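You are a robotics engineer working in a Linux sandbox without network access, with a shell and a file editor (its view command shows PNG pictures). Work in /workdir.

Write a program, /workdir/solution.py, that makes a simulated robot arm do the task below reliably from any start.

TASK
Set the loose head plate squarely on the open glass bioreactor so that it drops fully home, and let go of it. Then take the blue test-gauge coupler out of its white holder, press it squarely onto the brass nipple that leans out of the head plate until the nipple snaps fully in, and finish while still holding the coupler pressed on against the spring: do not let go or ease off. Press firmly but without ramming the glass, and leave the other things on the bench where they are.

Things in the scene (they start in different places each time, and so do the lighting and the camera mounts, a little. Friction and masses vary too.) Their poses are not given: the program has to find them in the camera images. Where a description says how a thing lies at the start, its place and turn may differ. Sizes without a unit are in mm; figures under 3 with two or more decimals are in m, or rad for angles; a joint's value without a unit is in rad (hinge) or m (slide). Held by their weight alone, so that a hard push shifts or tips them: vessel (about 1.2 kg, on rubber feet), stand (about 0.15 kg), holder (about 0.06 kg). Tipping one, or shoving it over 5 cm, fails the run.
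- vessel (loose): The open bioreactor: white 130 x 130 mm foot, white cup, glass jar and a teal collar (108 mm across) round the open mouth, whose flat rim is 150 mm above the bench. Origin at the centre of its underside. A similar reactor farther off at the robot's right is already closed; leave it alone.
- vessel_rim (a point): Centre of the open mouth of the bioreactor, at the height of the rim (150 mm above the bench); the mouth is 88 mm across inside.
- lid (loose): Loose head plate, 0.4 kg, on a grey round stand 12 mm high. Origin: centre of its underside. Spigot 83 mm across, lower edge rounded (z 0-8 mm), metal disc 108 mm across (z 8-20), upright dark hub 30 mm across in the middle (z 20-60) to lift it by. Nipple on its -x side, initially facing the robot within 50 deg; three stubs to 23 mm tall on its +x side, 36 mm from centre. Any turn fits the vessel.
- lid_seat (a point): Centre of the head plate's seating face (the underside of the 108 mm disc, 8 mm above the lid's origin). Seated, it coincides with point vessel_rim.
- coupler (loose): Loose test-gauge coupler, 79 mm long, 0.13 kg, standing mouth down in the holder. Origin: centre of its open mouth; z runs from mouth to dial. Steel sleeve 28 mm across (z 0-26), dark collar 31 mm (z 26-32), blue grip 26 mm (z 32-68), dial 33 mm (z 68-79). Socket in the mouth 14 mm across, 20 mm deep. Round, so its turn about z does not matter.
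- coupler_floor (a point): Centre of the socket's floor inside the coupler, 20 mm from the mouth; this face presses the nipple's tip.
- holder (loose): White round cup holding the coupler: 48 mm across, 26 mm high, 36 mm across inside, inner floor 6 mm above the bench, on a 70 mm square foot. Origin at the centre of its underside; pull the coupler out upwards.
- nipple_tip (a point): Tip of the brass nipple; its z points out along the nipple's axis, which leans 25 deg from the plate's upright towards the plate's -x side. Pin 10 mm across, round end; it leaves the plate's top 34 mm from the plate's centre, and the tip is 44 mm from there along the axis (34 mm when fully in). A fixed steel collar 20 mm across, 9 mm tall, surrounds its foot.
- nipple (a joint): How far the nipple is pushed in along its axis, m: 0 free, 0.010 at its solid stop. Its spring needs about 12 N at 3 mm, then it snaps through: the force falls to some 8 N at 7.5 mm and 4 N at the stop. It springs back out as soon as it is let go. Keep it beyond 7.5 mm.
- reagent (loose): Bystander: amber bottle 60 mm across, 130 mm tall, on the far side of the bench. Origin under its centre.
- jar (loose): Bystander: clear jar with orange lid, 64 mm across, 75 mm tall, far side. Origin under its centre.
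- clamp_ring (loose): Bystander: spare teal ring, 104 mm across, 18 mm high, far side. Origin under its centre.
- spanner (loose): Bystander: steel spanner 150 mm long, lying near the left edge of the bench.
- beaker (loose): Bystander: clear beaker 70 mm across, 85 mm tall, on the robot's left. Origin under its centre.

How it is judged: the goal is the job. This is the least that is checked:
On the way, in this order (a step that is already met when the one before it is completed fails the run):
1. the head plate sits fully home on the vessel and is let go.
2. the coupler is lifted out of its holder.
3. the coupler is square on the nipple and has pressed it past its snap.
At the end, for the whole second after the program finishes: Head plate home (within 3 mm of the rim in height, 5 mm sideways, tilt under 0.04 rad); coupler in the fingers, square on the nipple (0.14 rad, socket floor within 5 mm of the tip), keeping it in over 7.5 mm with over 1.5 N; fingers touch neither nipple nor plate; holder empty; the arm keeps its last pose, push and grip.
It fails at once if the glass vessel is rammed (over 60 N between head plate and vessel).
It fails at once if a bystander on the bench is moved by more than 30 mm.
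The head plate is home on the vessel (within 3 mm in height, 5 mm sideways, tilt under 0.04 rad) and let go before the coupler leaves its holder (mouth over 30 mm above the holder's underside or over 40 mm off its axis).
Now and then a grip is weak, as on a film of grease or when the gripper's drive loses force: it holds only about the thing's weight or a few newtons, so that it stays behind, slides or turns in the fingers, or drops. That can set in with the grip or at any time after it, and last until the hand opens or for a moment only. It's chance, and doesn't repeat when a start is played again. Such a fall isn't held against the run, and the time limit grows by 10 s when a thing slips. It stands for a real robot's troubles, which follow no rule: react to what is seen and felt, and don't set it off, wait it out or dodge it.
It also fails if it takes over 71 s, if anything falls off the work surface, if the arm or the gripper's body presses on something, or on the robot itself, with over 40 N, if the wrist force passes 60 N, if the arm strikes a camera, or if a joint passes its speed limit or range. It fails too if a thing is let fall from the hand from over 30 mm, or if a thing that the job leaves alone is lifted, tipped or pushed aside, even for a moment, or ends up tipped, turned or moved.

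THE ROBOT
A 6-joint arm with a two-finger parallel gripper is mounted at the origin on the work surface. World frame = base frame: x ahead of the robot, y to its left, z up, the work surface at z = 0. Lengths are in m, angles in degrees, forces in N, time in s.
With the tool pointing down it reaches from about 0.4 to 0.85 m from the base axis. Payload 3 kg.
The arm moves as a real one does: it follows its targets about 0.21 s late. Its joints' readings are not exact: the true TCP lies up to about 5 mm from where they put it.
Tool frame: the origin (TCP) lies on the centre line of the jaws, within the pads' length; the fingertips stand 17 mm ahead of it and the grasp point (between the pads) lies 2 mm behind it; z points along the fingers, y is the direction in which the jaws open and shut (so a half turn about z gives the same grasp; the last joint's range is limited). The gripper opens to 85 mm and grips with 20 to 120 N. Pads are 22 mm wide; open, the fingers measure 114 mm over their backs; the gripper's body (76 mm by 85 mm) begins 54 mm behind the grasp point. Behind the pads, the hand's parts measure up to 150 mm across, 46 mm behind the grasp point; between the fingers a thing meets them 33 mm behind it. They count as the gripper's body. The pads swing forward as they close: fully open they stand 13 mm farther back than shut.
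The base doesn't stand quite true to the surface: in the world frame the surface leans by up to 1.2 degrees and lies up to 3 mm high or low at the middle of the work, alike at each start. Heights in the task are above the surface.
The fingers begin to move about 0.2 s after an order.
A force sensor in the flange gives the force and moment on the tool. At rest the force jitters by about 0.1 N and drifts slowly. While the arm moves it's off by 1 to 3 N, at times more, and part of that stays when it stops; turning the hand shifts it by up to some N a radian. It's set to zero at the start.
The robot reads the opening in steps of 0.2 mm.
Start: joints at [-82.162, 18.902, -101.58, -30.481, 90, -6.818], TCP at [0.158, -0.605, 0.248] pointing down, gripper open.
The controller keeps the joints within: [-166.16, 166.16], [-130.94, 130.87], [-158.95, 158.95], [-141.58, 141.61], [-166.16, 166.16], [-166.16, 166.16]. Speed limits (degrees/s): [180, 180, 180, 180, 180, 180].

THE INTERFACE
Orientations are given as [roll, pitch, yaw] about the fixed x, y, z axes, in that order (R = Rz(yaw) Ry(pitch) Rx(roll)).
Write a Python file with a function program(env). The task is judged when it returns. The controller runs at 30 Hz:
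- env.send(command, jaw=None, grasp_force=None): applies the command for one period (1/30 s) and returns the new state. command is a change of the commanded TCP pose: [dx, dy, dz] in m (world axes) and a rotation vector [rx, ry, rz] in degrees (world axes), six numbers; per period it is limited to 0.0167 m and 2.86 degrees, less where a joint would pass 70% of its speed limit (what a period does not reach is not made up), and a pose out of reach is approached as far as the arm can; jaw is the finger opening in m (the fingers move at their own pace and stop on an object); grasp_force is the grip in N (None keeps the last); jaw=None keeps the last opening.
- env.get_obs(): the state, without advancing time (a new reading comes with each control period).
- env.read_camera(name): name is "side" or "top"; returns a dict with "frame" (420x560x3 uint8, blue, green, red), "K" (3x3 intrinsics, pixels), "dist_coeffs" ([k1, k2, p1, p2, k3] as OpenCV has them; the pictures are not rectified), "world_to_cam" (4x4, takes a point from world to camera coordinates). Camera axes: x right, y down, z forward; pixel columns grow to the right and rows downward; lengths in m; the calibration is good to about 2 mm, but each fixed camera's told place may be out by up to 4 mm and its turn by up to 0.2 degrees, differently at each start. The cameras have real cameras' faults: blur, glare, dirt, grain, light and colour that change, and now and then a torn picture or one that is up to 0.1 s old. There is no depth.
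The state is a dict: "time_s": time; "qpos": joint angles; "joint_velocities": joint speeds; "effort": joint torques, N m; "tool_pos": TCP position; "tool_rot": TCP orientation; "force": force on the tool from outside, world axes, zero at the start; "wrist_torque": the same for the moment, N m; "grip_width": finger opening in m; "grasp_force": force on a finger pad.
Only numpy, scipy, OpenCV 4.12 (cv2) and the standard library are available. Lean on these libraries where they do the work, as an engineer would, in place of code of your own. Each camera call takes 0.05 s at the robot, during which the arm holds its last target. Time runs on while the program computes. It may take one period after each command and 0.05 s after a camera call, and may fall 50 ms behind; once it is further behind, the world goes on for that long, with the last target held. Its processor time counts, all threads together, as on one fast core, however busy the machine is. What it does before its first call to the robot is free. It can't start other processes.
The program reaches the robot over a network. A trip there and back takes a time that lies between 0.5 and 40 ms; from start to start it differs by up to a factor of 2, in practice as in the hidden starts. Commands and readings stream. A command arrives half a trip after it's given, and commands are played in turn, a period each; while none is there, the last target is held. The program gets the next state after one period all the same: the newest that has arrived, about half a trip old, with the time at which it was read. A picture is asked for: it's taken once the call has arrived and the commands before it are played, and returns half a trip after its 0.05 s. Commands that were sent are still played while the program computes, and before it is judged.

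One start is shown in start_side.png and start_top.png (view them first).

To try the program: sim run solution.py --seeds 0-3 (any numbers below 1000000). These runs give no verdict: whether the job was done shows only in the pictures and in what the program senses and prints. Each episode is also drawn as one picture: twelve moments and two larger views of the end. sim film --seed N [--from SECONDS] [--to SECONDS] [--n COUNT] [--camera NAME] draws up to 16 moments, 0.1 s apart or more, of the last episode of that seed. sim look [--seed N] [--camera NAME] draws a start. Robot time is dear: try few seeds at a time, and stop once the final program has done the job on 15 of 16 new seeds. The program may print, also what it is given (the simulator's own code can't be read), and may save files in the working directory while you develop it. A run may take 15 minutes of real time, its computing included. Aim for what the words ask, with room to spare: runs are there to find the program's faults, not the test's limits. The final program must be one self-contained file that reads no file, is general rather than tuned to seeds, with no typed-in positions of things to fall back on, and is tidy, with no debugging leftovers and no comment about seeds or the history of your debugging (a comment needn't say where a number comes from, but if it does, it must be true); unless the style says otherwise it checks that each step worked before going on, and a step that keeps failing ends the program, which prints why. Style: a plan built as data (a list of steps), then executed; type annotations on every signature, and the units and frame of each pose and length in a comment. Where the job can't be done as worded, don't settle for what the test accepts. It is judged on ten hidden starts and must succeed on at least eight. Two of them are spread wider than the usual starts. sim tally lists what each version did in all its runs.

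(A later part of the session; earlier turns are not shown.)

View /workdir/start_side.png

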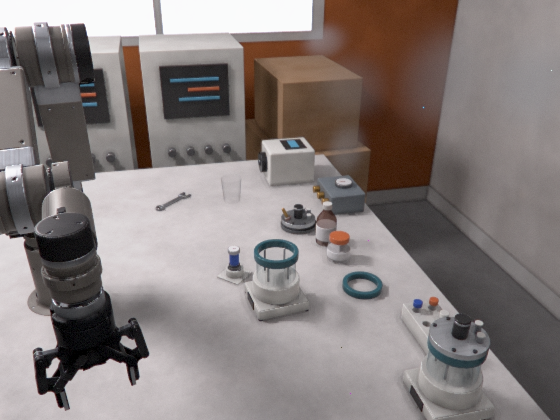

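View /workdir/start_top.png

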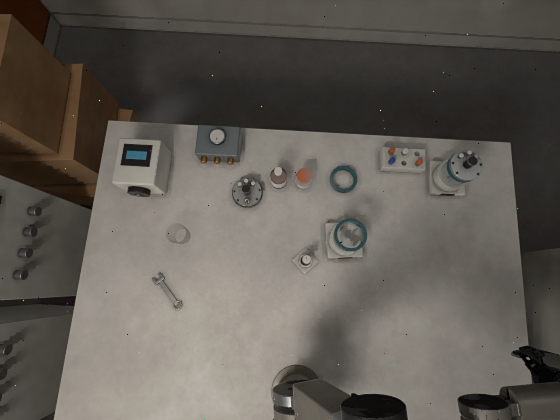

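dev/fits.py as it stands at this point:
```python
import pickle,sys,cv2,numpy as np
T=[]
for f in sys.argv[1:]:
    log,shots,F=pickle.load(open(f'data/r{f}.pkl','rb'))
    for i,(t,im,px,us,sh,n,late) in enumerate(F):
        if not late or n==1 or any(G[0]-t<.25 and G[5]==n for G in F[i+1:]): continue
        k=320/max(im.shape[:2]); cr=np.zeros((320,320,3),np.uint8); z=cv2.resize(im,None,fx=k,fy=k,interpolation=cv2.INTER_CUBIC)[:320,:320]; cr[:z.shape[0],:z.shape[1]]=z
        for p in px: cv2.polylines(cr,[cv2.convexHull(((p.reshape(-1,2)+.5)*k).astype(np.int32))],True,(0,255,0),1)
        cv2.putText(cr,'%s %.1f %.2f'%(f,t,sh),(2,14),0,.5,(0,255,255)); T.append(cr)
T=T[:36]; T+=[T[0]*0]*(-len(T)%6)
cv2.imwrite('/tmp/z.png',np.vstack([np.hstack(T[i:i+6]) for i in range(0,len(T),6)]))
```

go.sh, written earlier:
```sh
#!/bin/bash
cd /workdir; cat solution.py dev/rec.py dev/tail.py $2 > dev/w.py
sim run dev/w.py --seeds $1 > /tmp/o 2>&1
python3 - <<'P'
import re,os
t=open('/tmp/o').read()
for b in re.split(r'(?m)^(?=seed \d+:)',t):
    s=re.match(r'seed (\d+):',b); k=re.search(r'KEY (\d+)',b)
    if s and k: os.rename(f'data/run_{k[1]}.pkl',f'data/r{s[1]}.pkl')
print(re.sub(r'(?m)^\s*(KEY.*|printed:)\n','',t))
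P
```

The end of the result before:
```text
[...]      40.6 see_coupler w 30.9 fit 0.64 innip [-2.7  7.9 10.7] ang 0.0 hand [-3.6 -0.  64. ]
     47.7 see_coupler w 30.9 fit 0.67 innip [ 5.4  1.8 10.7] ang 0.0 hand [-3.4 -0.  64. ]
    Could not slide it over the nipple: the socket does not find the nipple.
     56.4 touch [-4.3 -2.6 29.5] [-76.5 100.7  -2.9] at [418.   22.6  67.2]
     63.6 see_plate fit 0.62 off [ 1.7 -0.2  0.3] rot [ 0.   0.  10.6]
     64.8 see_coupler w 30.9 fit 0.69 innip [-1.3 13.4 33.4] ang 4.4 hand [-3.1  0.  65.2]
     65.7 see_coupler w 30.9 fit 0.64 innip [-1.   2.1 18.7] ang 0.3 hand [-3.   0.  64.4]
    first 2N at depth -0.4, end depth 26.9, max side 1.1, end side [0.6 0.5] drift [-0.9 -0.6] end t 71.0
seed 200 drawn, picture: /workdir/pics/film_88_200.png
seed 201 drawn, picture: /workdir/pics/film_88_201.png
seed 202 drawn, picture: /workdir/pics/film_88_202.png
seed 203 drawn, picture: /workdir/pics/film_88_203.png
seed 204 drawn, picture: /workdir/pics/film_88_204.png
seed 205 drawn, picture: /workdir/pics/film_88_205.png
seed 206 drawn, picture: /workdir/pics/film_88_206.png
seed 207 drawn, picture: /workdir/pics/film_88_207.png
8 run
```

```bash
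cd /workdir; cat dev/tr.py; python3 dev/tr.py 207 31.5 50 5; python3 dev/fits.py 207;  python3 - <<'E'
import pickle,numpy as np
log=pickle.load(open('data/r203.pkl','rb'))[0]
F=np.array([[o['time_s'],np.linalg.norm(o['force'])] for c,j,o in log]); print(F[F[:,1]>17].round(1).tolist())
E
```

View /tmp/z.png

```text
import pickle,numpy as np,sys
np.set_printoptions(precision=2,suppress=True,linewidth=200)
log=pickle.load(open(f'data/r{sys.argv[1]}.pkl','rb'))[0]
c=np.cumsum([l[0][:3] for l in log],0)+log[0][2]['tool_pos']
for k,(_,j,o) in enumerate(log):
    t=o['time_s']
    if float(sys.argv[2])<t<float(sys.argv[3]) and k%int(sys.argv[4])==0: print('%.2f'%t,(c[k]*1e3).round(1),(o['tool_pos']*1e3).round(1),o['force'].round(1),o['wrist_torque'],round(o['grip_width']*1e3,1),round(o['grasp_force']))
31.87 [414.5 365.6 267.2] [411.5 365.9 274.4] [-3.3  3.1 -1.1] [0.16 0.47 0.05] 30.9 59
32.03 [415.2 365.5 265.6] [413.5 365.5 269.9] [-3.3  2.2 -1.6] [0.14 0.48 0.04] 30.9 59
32.20 [415.2 365.5 265.6] [414.8 365.3 266.9] [-3.6  2.3 -1.7] [0.15 0.48 0.04] 30.9 59
32.37 [415.2 365.5 265.6] [415.1 365.2 266.3] [-3.4  3.1 -1.3] [0.15 0.48 0.04] 30.9 59
32.53 [415.6 365.4 264.7] [415.1 365.3 266.2] [-3.4  2.9 -1.5] [0.14 0.47 0.04] 30.9 59
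32.70 [416.6 365.2 262.6] [415.5 365.2 265.5] [-3.4  2.8 -0.8] [0.14 0.48 0.05] 30.9 59
32.87 [417.6 365.1 260.5] [416.2 365.  263.7] [-3.2  2.5 -1. ] [0.14 0.47 0.05] 30.9 59
33.03 [418.5 364.9 258.4] [417.2 364.9 261.7] [-3.1  2.6 -1.2] [0.15 0.47 0.05] 30.9 59
33.20 [419.5 364.7 256.3] [418.2 364.7 259.7] [-4.4  2.1  1.4] [ 0.01  0.5  -0.02] 30.9 60
33.37 [417.3 365.1 261. ] [419.1 364.4 257.7] [-3.2  2.3 -0.5] [-0.    0.46 -0.03] 30.9 60
33.53 [414.  365.7 268.3] [418.7 364.1 258.4] [-1.9  3.3 -1.3] [0.17 0.43 0.05] 30.9 59
33.70 [415.1 359.1 266.7] [416.3 362.1 263. ] [-2.9  2.6 -2. ] [0.13 0.46 0.03] 30.9 59
33.87 [415.4 357.5 266.3] [415.6 361.4 267.3] [-2.7  3.1 -0.8] [0.15 0.45 0.03] 30.9 59
34.03 [415.4 357.5 266.3] [413.5 359.7 265.6] [-3.3  2.5 -1.5] [0.14 0.5  0.04] 30.9 59
34.20 [415.4 357.5 266.3] [414.4 358.4 266.4] [-2.9  3.1 -1.3] [0.15 0.47 0.04] 30.9 59
34.37 [415.8 357.5 265.4] [415.  357.6 266.6] [-2.7  2.7 -1.8] [0.14 0.46 0.03] 30.9 59
34.53 [416.8 357.3 263.3] [415.5 357.3 267.3] [-3.3  2.6 -1.8] [0.14 0.47 0.04] 30.9 59
34.70 [417.7 357.1 261.2] [416.5 357.2 267.9] [-3.5  2.9 -1. ] [0.14 0.46 0.04] 30.9 59
34.87 [418.7 356.9 259.1] [417.4 356.9 264.2] [-2.5  2.8 -1. ] [0.14 0.47 0.04] 30.9 59
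35.03 [419.7 356.8 257. ] [418.3 356.7 261. ] [-3.3  2.6 -1. ] [0.15 0.47 0.04] 30.9 59
35.20 [420.7 356.6 254.9] [419.3 356.8 258.7] [-4.1  3.   1. ] [0.35 0.45 0.15] 30.9 59
35.37 [417.4 357.2 261.9] [420.  356.5 256.7] [-2.8  3.2 -1.3] [0.26 0.44 0.1 ] 30.9 59
35.53 [414.2 357.7 269. ] [419.  355.7 258.1] [-3.4  3.5 -1.1] [0.23 0.43 0.08] 30.9 59
35.70 [414.7 367.  266.6] [415.7 354.4 262.7] [-2.7  1.4 -2.1] [ 0.07  0.52 -0.01] 30.9 59
35.87 [415.1 373.5 264.8] [414.7 362.9 268.2] [-2.7  0.9 -1. ] [0.12 0.44 0.05] 30.9 59
36.03 [415.1 373.5 264.8] [414.8 370.4 267.7] [-3.5  3.3 -1. ] [0.14 0.48 0.05] 30.9 59
36.20 [415.1 373.5 264.8] [414.8 372.6 266.3] [-3.3  2.6 -1.8] [0.14 0.47 0.04] 30.9 59
36.37 [415.1 373.5 264.8] [414.9 373.1 265.7] [-3.4  2.8 -1.3] [0.13 0.48 0.04] 30.9 59
36.53 [416.  373.3 262.7] [414.9 373.2 265.1] [-3.3  2.4 -1.2] [0.14 0.45 0.04] 30.9 59
36.70 [417.  373.1 260.6] [414.9 373.1 262.3] [-2.2  2.6 -1.8] [0.14 0.46 0.04] 30.9 59
36.87 [418.  372.9 258.5] [415.9 374.  261.6] [-3.   2.1 -1.7] [0.12 0.47 0.04] 30.9 59
37.03 [418.9 372.8 256.4] [416.8 374.8 260.6] [-2.9  2.1 -0.6] [0.13 0.46 0.04] 30.9 59
37.20 [419.9 372.6 254.3] [418.2 374.8 259.2] [-3.4  2.2 -1.6] [0.14 0.48 0.05] 30.9 59
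37.37 [420.9 372.4 252.2] [420.  373.6 257.1] [-3.5  2.8 -0.2] [0.26 0.45 0.11] 30.9 59
37.53 [421.8 372.3 250.1] [420.9 372.4 254. ] [-3.1  3.7 -0.9] [0.28 0.47 0.1 ] 30.9 59
37.70 [422.7 372.2 248.2] [421.8 371.9 251.7] [-2.9  3.7 -1.1] [0.3  0.47 0.12] 30.9 59
37.87 [423.6 372.1 246.2] [422.5 371.9 249.5] [-2.9  2.7 -1.7] [0.21 0.47 0.07] 30.9 59
38.03 [424.6 371.9 244. ] [423.3 371.8 247.4] [-2.8  2.7 -0.7] [0.23 0.48 0.08] 30.9 59
38.20 [425.6 371.7 242. ] [424.3 371.7 245.3] [-3.   3.4 -1.4] [0.28 0.47 0.1 ] 30.9 59
38.37 [426.4 371.7 240. ] [425.2 371.6 243.2] [-3.2  3.  -1.3] [0.3  0.5  0.11] 30.9 59
38.53 [427.3 371.6 238.2] [426.1 371.5 241.2] [-3.2  3.2 -1.3] [0.3  0.48 0.11] 30.9 59
38.70 [428.2 371.5 236.3] [426.9 371.4 239.3] [-3.4  3.  -0.7] [0.3  0.5  0.12] 30.9 59
38.87 [429.  371.4 234.3] [427.8 371.3 237.4] [-3.7  3.6 -0.8] [0.3  0.5  0.12] 30.9 59
39.03 [429.9 371.3 232.4] [428.7 371.2 235.5] [-3.4  3.8 -1.1] [0.3  0.49 0.11] 30.9 59
39.20 [430.8 371.2 230.4] [429.6 371.1 233.6] [-3.3  3.6 -0.3] [0.34 0.49 0.13] 30.9 59
39.37 [430.5 371.3 231. ] [430.5 371.  231.7] [-3.2  3.5 -0.8] [0.3  0.48 0.11] 30.9 59
39.53 [427.1 371.9 238.4] [430.7 371.  231.2] [-3.1  3.3 -0.9] [0.28 0.49 0.1 ] 30.9 59
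39.70 [421.9 372.8 249.8] [429.4 369.9 234.8] [-2.2  3.1 -1.5] [0.19 0.45 0.07] 30.9 59
39.87 [416.9 373.7 260.6] [424.3 369.8 244.5] [-2.4  2.3 -2.4] [0.12 0.45 0.03] 30.9 59
40.03 [414.1 374.2 266.9] [417.6 371.4 254.5] [-2.8  2.3 -1.5] [0.14 0.45 0.03] 30.9 59
40.20 [413.8 374.3 267.5] [414.7 373.2 263.6] [-2.9  2.7 -2.3] [0.15 0.44 0.04] 30.9 59
40.37 [413.8 374.3 267.5] [413.7 373.8 266.8] [-2.5  2.3 -1.3] [0.13 0.45 0.04] 30.9 59
40.78 [414.8 367.2 267.2] [413.6 374.  268. ] [-3.3  2.1 -2.3] [0.13 0.48 0.04] 30.9 59
40.95 [416.2 357.2 266.7] [413.5 372.  269.4] [-2.7  3.4 -1.1] [0.18 0.49 0.06] 30.9 59
41.12 [416.2 357.2 266.7] [415.2 362.2 268.5] [-3.5  2.9 -2. ] [0.14 0.48 0.03] 30.9 59
41.28 [416.2 357.2 266.7] [415.9 358.4 267.7] [-3.5  2.6 -1.1] [0.14 0.48 0.04] 30.9 59
41.45 [416.2 357.2 266.7] [416.2 357.3 267.4] [-2.9  2.5 -1.4] [0.14 0.47 0.04] 30.9 59
41.62 [417.  357.1 265. ] [416.2 357.  267.4] [-3.   2.5 -1.4] [0.14 0.47 0.03] 30.9 59
41.78 [418.  356.9 262.9] [416.8 356.9 268.4] [-2.5  2.4 -1.4] [0.14 0.47 0.03] 30.9 59
41.95 [419.  356.7 260.8] [417.7 356.7 266.9] [-2.8  2.4 -1.7] [0.13 0.46 0.04] 30.9 59
42.12 [419.9 356.6 258.7] [418.6 356.5 263.2] [-2.7  2.6 -1.2] [0.14 0.48 0.04] 30.9 59
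42.28 [420.9 356.4 256.5] [419.6 356.4 260.4] [-4.2  2.4  1.6] [0.08 0.48 0.01] 30.9 60
42.45 [418.6 356.8 261.6] [420.6 356.5 259. ] [-6.4  2.9  6.7] [0.05 0.42 0.01] 30.9 60
42.62 [415.  357.4 269.4] [420.3 356.1 259.8] [-4.9  2.3  2.8] [ 0.    0.44 -0.01] 30.9 60
42.78 [419.6 364.2 268.3] [417.4 353.9 262.6] [-2.7  2.8 -1.5] [0.09 0.42 0.02] 30.9 59
42.95 [420.7 365.8 268. ] [418.6 359.7 268.1] [-3.9  2.2 -1.3] [0.13 0.46 0.05] 30.9 59
43.12 [420.7 365.8 268. ] [419.9 364.2 270.3] [-2.8  2.8 -1.3] [0.14 0.47 0.04] 30.9 59
43.28 [420.7 365.8 268. ] [420.3 365.3 269.3] [-3.3  2.3 -1.3] [0.13 0.46 0.03] 30.9 59
43.45 [421.1 365.8 267.2] [420.4 365.6 268.9] [-2.7  2.3 -1.3] [0.13 0.46 0.04] 30.9 59
43.62 [422.  365.6 265.1] [420.5 365.6 267.4] [-2.6  2.4 -1.4] [0.15 0.46 0.03] 30.9 59
43.78 [423.  365.4 263. ] [420.8 365.8 264.9] [-3.5  3.1 -1.4] [0.15 0.46 0.04] 30.9 59
43.95 [424.  365.2 260.8] [421.8 366.7 264.4] [-3.6  2.3 -1. ] [0.13 0.46 0.04] 30.9 59
44.12 [425.  365.1 258.7] [422.7 367.5 263.2] [-3.5  2.4 -1.2] [0.14 0.48 0.05] 30.9 59
44.28 [425.9 364.9 256.6] [424.7 366.8 261.8] [-3.7  1.9 -1.1] [0.14 0.49 0.04] 30.9 59
44.45 [426.9 364.8 254.6] [425.9 365.5 259.1] [-3.3  3.3 -0.3] [0.32 0.41 0.12] 30.9 59
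44.62 [427.8 364.7 252.7] [426.9 364.6 256.4] [-3.   3.3 -0.5] [0.32 0.41 0.13] 30.9 59
44.78 [428.6 364.7 250.9] [427.8 364.2 254.2] [-2.7  3.7 -1.1] [0.32 0.4  0.12] 30.9 59
44.95 [429.5 364.6 249. ] [428.4 364.3 252.1] [-3.   3.2 -1.2] [0.24 0.43 0.08] 30.9 59
45.12 [430.5 364.4 246.9] [429.2 364.3 250.2] [-3.1  2.5 -0.9] [0.24 0.43 0.1 ] 30.9 59
45.28 [431.4 364.3 244.9] [430.1 364.2 248.1] [-3.3  3.7 -0.2] [0.33 0.41 0.13] 30.9 59
45.45 [432.3 364.2 243.1] [431.  364.1 246.2] [-3.4  3.8 -0.6] [0.32 0.4  0.13] 30.9 59
45.62 [433.2 364.2 241.2] [431.9 364.  244.2] [-3.2  3.3 -0.9] [0.32 0.41 0.13] 30.9 59
45.78 [434.  364.1 239.4] [432.8 363.9 242.4] [-3.1  3.1 -1.6] [0.31 0.4  0.13] 30.9 59
45.95 [434.9 364.1 237.6] [433.7 363.9 240.6] [-3.1  3.2 -0.5] [0.29 0.4  0.12] 30.9 59
46.12 [435.8 364.  235.8] [434.5 363.8 238.7] [-3.1  3.6 -0.4] [0.31 0.39 0.13] 30.9 59
46.28 [436.7 364.  233.9] [435.4 363.8 237. ] [-2.8  4.   0.3] [0.34 0.35 0.14] 30.9 59
46.45 [436.4 364.  234.5] [436.2 363.7 235. ] [-2.7  3.6 -0.3] [0.33 0.37 0.13] 30.9 59
46.62 [433.  364.6 241.9] [436.4 363.6 234.5] [-2.5  3.4 -1.1] [0.32 0.38 0.13] 30.9 59
46.78 [427.8 365.5 253.2] [435.1 362.5 238.1] [-3.1  2.6 -1.5] [0.14 0.48 0.04] 30.9 59
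46.95 [422.9 366.4 264. ] [430.1 362.4 247.7] [-2.9  2.5 -1.9] [0.12 0.45 0.04] 30.9 59
47.12 [420.  366.9 270.2] [423.9 364.3 258.3] [-3.2  2.6 -1.2] [0.13 0.46 0.04] 30.9 59
47.28 [419.7 367.  270.8] [420.8 365.9 267.2] [-2.9  3.  -1.4] [0.14 0.46 0.05] 30.9 59
47.45 [419.7 367.  270.8] [419.7 366.5 270.2] [-3.   2.1 -2.1] [0.13 0.47 0.04] 30.9 59
47.88 [417.3 360.6 268.8] [419.6 366.7 271.3] [-2.8  2.  -1.8] [0.12 0.47 0.04] 30.9 59
48.04 [413.8 351.5 266. ] [417.3 364.7 271.2] [-2.3  2.5 -1.3] [0.16 0.46 0.04] 30.9 59
48.21 [413.8 351.5 266. ] [414.  356.6 268.5] [-2.9  2.4 -1.6] [0.12 0.48 0.03] 30.9 59
48.38 [413.8 351.5 266. ] [413.8 352.6 267.3] [-3.3  2.7 -1.5] [0.14 0.46 0.03] 30.9 59
48.54 [413.8 351.5 266. ] [413.7 351.6 266.8] [-2.9  3.3 -0.7] [0.16 0.46 0.04] 30.9 59
48.71 [414.6 351.4 264.3] [413.8 351.3 266.7] [-2.9  3.4 -0.8] [0.16 0.46 0.04] 30.9 59
48.88 [415.5 351.2 262.2] [414.4 351.1 267.8] [-2.6  3.1 -2. ] [0.15 0.47 0.04] 30.9 59
49.04 [416.5 351.  260.1] [415.3 351.  266.2] [-3.6  2.9 -1. ] [0.15 0.47 0.05] 30.9 59
49.21 [417.5 350.8 258. ] [416.2 350.8 262.5] [-2.9  2.6 -1.4] [0.14 0.47 0.04] 30.9 59
49.38 [418.5 350.7 255.9] [417.1 350.7 259.7] [-3.9  2.2  1.3] [0.06 0.48 0.  ] 30.9 60
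49.54 [417.3 350.9 258.5] [418.1 350.4 257.3] [-3.   2.1 -0.4] [-0.05  0.43 -0.04] 30.9 60
49.71 [412.7 351.7 268.3] [418.1 350.2 257.4] [-2.3  2.6 -0.6] [0.15 0.39 0.05] 30.9 60
49.88 [410.8 352.  272.5] [415.2 347.9 261.8] [-2.8  2.4 -2.1] [0.11 0.42 0.02] 30.9 59
[[8.9, 23.6], [8.9, 27.4], [8.9, 27.4], [9.0, 27.3], [9.0, 27.7], [9.0, 27.7], [9.1, 27.7], [9.1, 27.6], [9.1, 27.7], [9.2, 27.4], [9.2, 27.5], [9.2, 27.6], [9.3, 27.6], [9.3, 27.5], [9.3, 27.4], [9.4, 27.7], [9.4, 27.3]]
```

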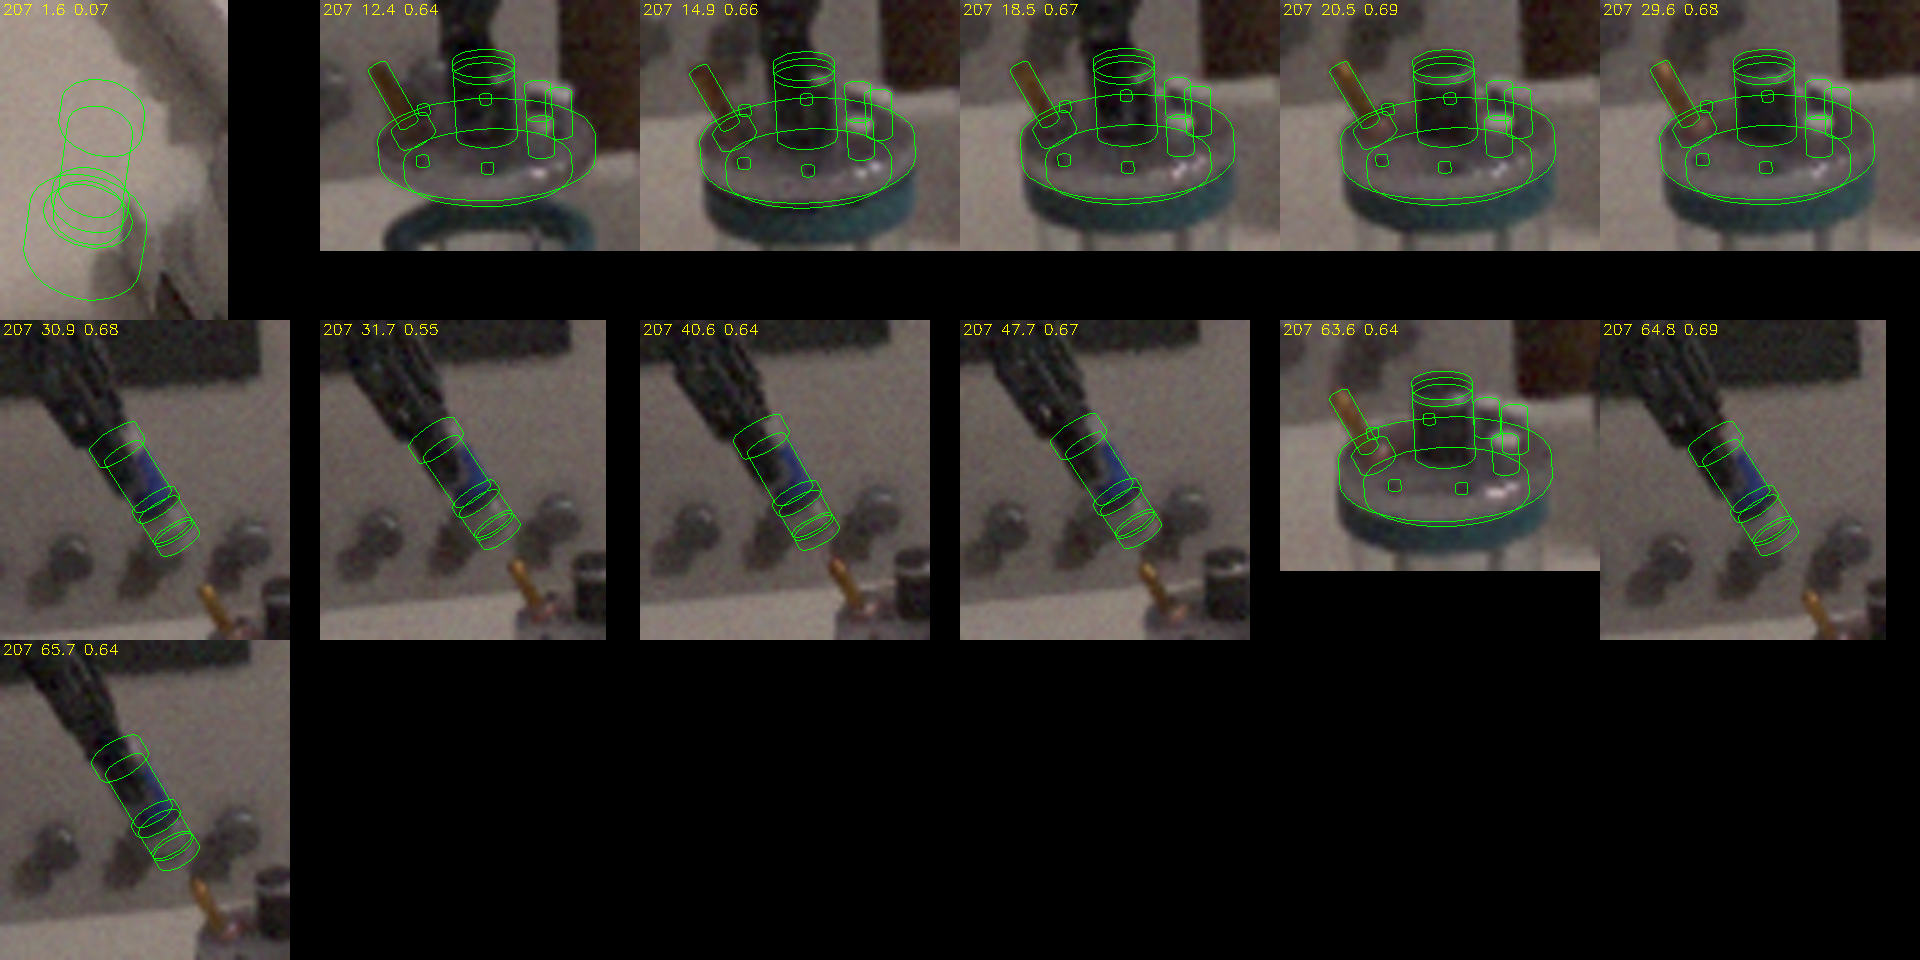

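```bash
cd /workdir; cat > /tmp/sag.py <<'E'

def _exp(j):
    arm=j.arm; j.plate=Pose(j.rim.p,np.eye(3)); j.pick_coupler()
    print('eye',j.side_eye*1e3)
    P=np.array([0.40,-0.45,0.27]); s=unit(across(P-j.side_eye,Z)); 
    back=j.first_side
    az=np.degrees(np.arctan2(s[1],s[0]))-90
    for P in (np.array([0.40,-0.42,0.25]),):
      s=unit(across(P-j.side_eye,Z)); az=np.degrees(np.arctan2(s[1],s[0]))-90
      base=min(grasps(upright(P).turned(Z,az),0),key=lambda g:strain([arm.target,g]))
      arm.travel(base.moved(.12*Z),.3); arm.rest(.3); j.backdrop=arm.look('side'); 
      for t in (0,-25,0,25,12,0,-12):
        arm.glide(base.turned(s,t)); arm.rest(.6); r=j.see_coupler()
        e=r.p-(arm.pose@j.in_hand).p
        print('tilt',t,'q',np.array(arm.state['qpos']),'err right %.1f up %.1f'%(1e3*e@np.cross(s,Z),1e3*e[2]), 'right is',np.cross(s,Z)*10)
    arm.glide(base); j.refind_coupler()
Job.first_side=None
PLAN=[PLAN[0],Step('exp',_exp)]
E
bash dev/go.sh 200-201 /tmp/sag.py | grep -v see_coupler
```

```text
seed 200: ran (31.65 s, 1.08 s of it while the program computed)
  peaks (forces smoothed over 0.04 s; joint_speed as a share of its limit): {'wrist_N': 24.8, 'joint_speed': 0.43}
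    eye [  280.6 -1199.2   780.7]
    tilt 0 q [ -53.8   12.3 -110.   -32.4   90.   -45.1] err right 5.0 up 0.7 right is [ 9.9 -1.5  0. ]
    tilt -25 q [ -60.8   14.6 -127.6  -68.3  109.5  -49.3] err right 5.1 up 3.4 right is [ 9.9 -1.5  0. ]
    tilt 0 q [ -53.9   12.5 -110.2  -32.6   90.1  -45.1] err right 4.9 up 1.2 right is [ 9.9 -1.5  0. ]
    tilt 25 q [-48.2  20.8 -86.5   2.3  74.5 -36.8] err right 4.0 up -1.8 right is [ 9.9 -1.5  0. ]
    tilt 12 q [-50.7  15.5 -99.4 -15.9  81.9 -41.4] err right 4.4 up -0.4 right is [ 9.9 -1.5  0. ]
    tilt 0 q [ -53.8   12.4 -110.   -32.4   90.   -45. ] err right 4.9 up 0.8 right is [ 9.9 -1.5  0. ]
    tilt -12 q [ -57.    11.8 -119.2  -49.1   98.9  -47.7] err right 5.1 up 1.9 right is [ 9.9 -1.5  0. ]
     29.8 touch [-4.   2.  25.6] [35.8 51.9 -0.7] at [504.8  13.6  70.5]
seed 201: ran (32.52 s, 1.52 s of it while the program computed)
  peaks (forces smoothed over 0.04 s; joint_speed as a share of its limit): {'wrist_N': 26.46, 'joint_speed': 0.42}
    eye [  294.  -1205.6   808.3]
    tilt 0 q [ -53.8   12.3 -110.   -32.4   90.   -46.1] err right 4.0 up 1.6 right is [ 9.9 -1.3  0. ]
    tilt -25 q [ -60.9   14.5 -127.4  -67.5  109.8  -50.5] err right 4.2 up 2.4 right is [ 9.9 -1.3  0. ]
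    tilt 0 q [ -53.9   12.5 -110.2  -32.6   90.1  -46.2] err right 4.4 up 2.1 right is [ 9.9 -1.3  0. ]
    tilt 25 q [-48.1  20.7 -86.9   1.8  74.2 -37.7] err right 4.1 up 0.6 right is [ 9.9 -1.3  0. ]
    tilt 12 q [-50.7  15.4 -99.6 -16.1  81.8 -42.4] err right 3.8 up 1.4 right is [ 9.9 -1.3  0. ]
    tilt 0 q [ -53.8   12.4 -110.   -32.4   90.   -46.1] err right 4.1 up 1.7 right is [ 9.9 -1.3  0. ]
    tilt -12 q [ -57.1   11.7 -119.1  -48.7   99.1  -48.8] err right 8.7 up -19.1 right is [ 9.9 -1.3  0. ]
     30.7 touch [-2.8 -1.5 27.3] [-24.   52.5   0.6] at [449.2  63.8  68.6]
seed 200 drawn, picture: /workdir/pics/film_90_200.png
seed 201 drawn, picture: /workdir/pics/film_90_201.png
2 run
```

```bash
cd /workdir; sim film --seed 207 --from 29.5 --to 33.3 --n 4 --camera top; cat > /tmp/d.py <<'E'
import pickle,numpy as np,glob,os
from scipy.spatial.transform import Rotation as R
np.set_printoptions(precision=1,suppress=True,linewidth=220)
for f in sorted(glob.glob('data/r*.pkl'),key=os.path.getmtime):
    try: log=pickle.load(open(f,'rb'))[0]
    except Exception: continue
    v=np.array([np.linalg.norm(l[0][:3])*30 for l in log]); 
    Rs=R.from_euler('xyz',[l[2]['tool_rot'] for l in log],degrees=True).as_matrix()
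    k=np.nonzero((np.abs(v-.014)<1e-5)&(np.abs(Rs[:,2,2]+.906)<.02))[0]
    if len(k)<10: continue
    k0=[a for a in k if a+5 in k and a+1 in k and a+2 in k][0]; o=log[k0][2]; z=Rs[k0][:,2]; y=np.cross([0,0,1],z); y/=np.linalg.norm(y)
    M=np.array([l[2]['wrist_torque'] for l in log[k0-8:k0+70]]); M=M-M[:8].mean(0); F=np.cross(M,z)/.238@y
    P=np.array([l[2]['tool_pos'] for l in log[k0-8:k0+70]]); 
    print(f[6:-4].rjust(4),'az %4.0f q5 %4.0f q6 %4.0f'%(np.degrees(np.arctan2(*o['tool_pos'][1::-1])),o['qpos'][4]-90,o['qpos'][5]),F[18:].reshape(-1,5).mean(1)+0,((P-P[7])@y*1e3)[20::12])
E
python3 /tmp/d.py
```

```text
picture: /workdir/pics/part_1_207.png
   9 az   25 q5  -12 q6   28 [-0.  -0.  -0.  -0.   0.   0.1  0.2  0.2  0.2  0.3  0.2 -0.1] [-0.2 -0.  -0.  -0.  -0. ]
   1 az  -18 q5   -9 q6  159 [-0.  -0.  -0.   0.  -0.  -0.  -0.  -0.  -0.  -0.  -0.4 -0.8] [-0.1 -0.1 -0.  -0.1  0. ]
  10 az  -40 q5   18 q6  -44 [ 0.   0.   0.  -0.   0.   0.   0.  -0.   0.   0.1  0.2  0.3] [-0.   0.   0.2  0.5  0.9]
  15 az   31 q5   11 q6 -155 [0.  0.  0.5 0.4 0.3 0.1 0.3 0.4 0.4 0.4 0.3 0.2] [ 0.1  0.2  0.3  0.  -0. ]
  16 az  -19 q5    3 q6   -6 [ 0.1  0.  -0.  -0.8 -0.8 -0.7 -0.6 -0.5 -0.5 -0.5 -0.5 -0.2] [-0.  -0.  -0.2 -0.2 -0.2]
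   8 az   34 q5  -16 q6   39 [ 0.  -0.  -0.3 -1.4  0.   0.  -0.   0.  -0.  -0.  -0.   0. ] [-0.1 -0.3 -3.  -7.9 -8.3]
  18 az   18 q5    7 q6   16 [-0.  -0.   0.   0.   0.  -0.  -0.  -0.   0.   0.   0.1  0. ] [0.1 0.1 0.2 0.1 0.1]
  19 az   39 q5  -19 q6   46 [-0.  -0.  -0.  -0.  -0.  -0.  -0.  -0.  -0.  -0.  -0.  -0.3] [0. 0. 0. 0. 0.]
  22 az   33 q5  -16 q6   37 [-0.   0.   0.   0.  -0.  -0.   0.   0.   0.   0.  -0.1 -0.1] [-0. -0. -0.  0.  0.]
  24 az  -34 q5   11 q6  -24 [-0.   0.  -0.   0.4  0.4  0.4  0.4  0.4  0.4  0.5  0.5  0.4] [0.3 0.9 0.2 0.1 0.1]
 202 az  -45 q5   23 q6  -62 [ 0.  -0.   0.   0.4  0.6  0.6  0.5  0.4  0.3  0.3  0.2  0.2] [-0.2 -0.2 -0.2 -0.2 -0.2]
 203 az   27 q5  -14 q6   32 [-0.   0.  -0.   0.3  0.5  0.5  0.5  0.1  0.1  0.  -0.  -0.1] [-0.1 -0.2 -0.5 -0.3  0.1]
 205 az   21 q5  -11 q6   25 [-0.  -0.  -0.  -0.  -0.  -0.   0.   0.  -0.  -0.  -0.1 -0.1] [0.3 0.3 0.2 0.  0.3]
 204 az   33 q5  -16 q6   39 [ 0.   0.   0.  -0.  -0.2 -0.2 -0.1  0.  -0.1 -0.2 -0.4 -0.4] [-0.  -0.1 -0.3 -0.5 -0.2]
 206 az  -20 q5    4 q6   -8 [ 0.   0.  -0.1  0.2  0.3  0.3  0.3  0.3  0.3  0.5  0.6  0.1] [-0.3  0.4  1.   1.   0.8]
 207 az   41 q5  -19 q6   48 [-0.  -0.  -0.6 -0.8 -0.  -0.1 -0.   0.  -0.  -0.  -0.  -0. ] [ 0.  -0.  -2.9 -6.2 -7.7]
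```

View /workdir/pics/part_1_207.png

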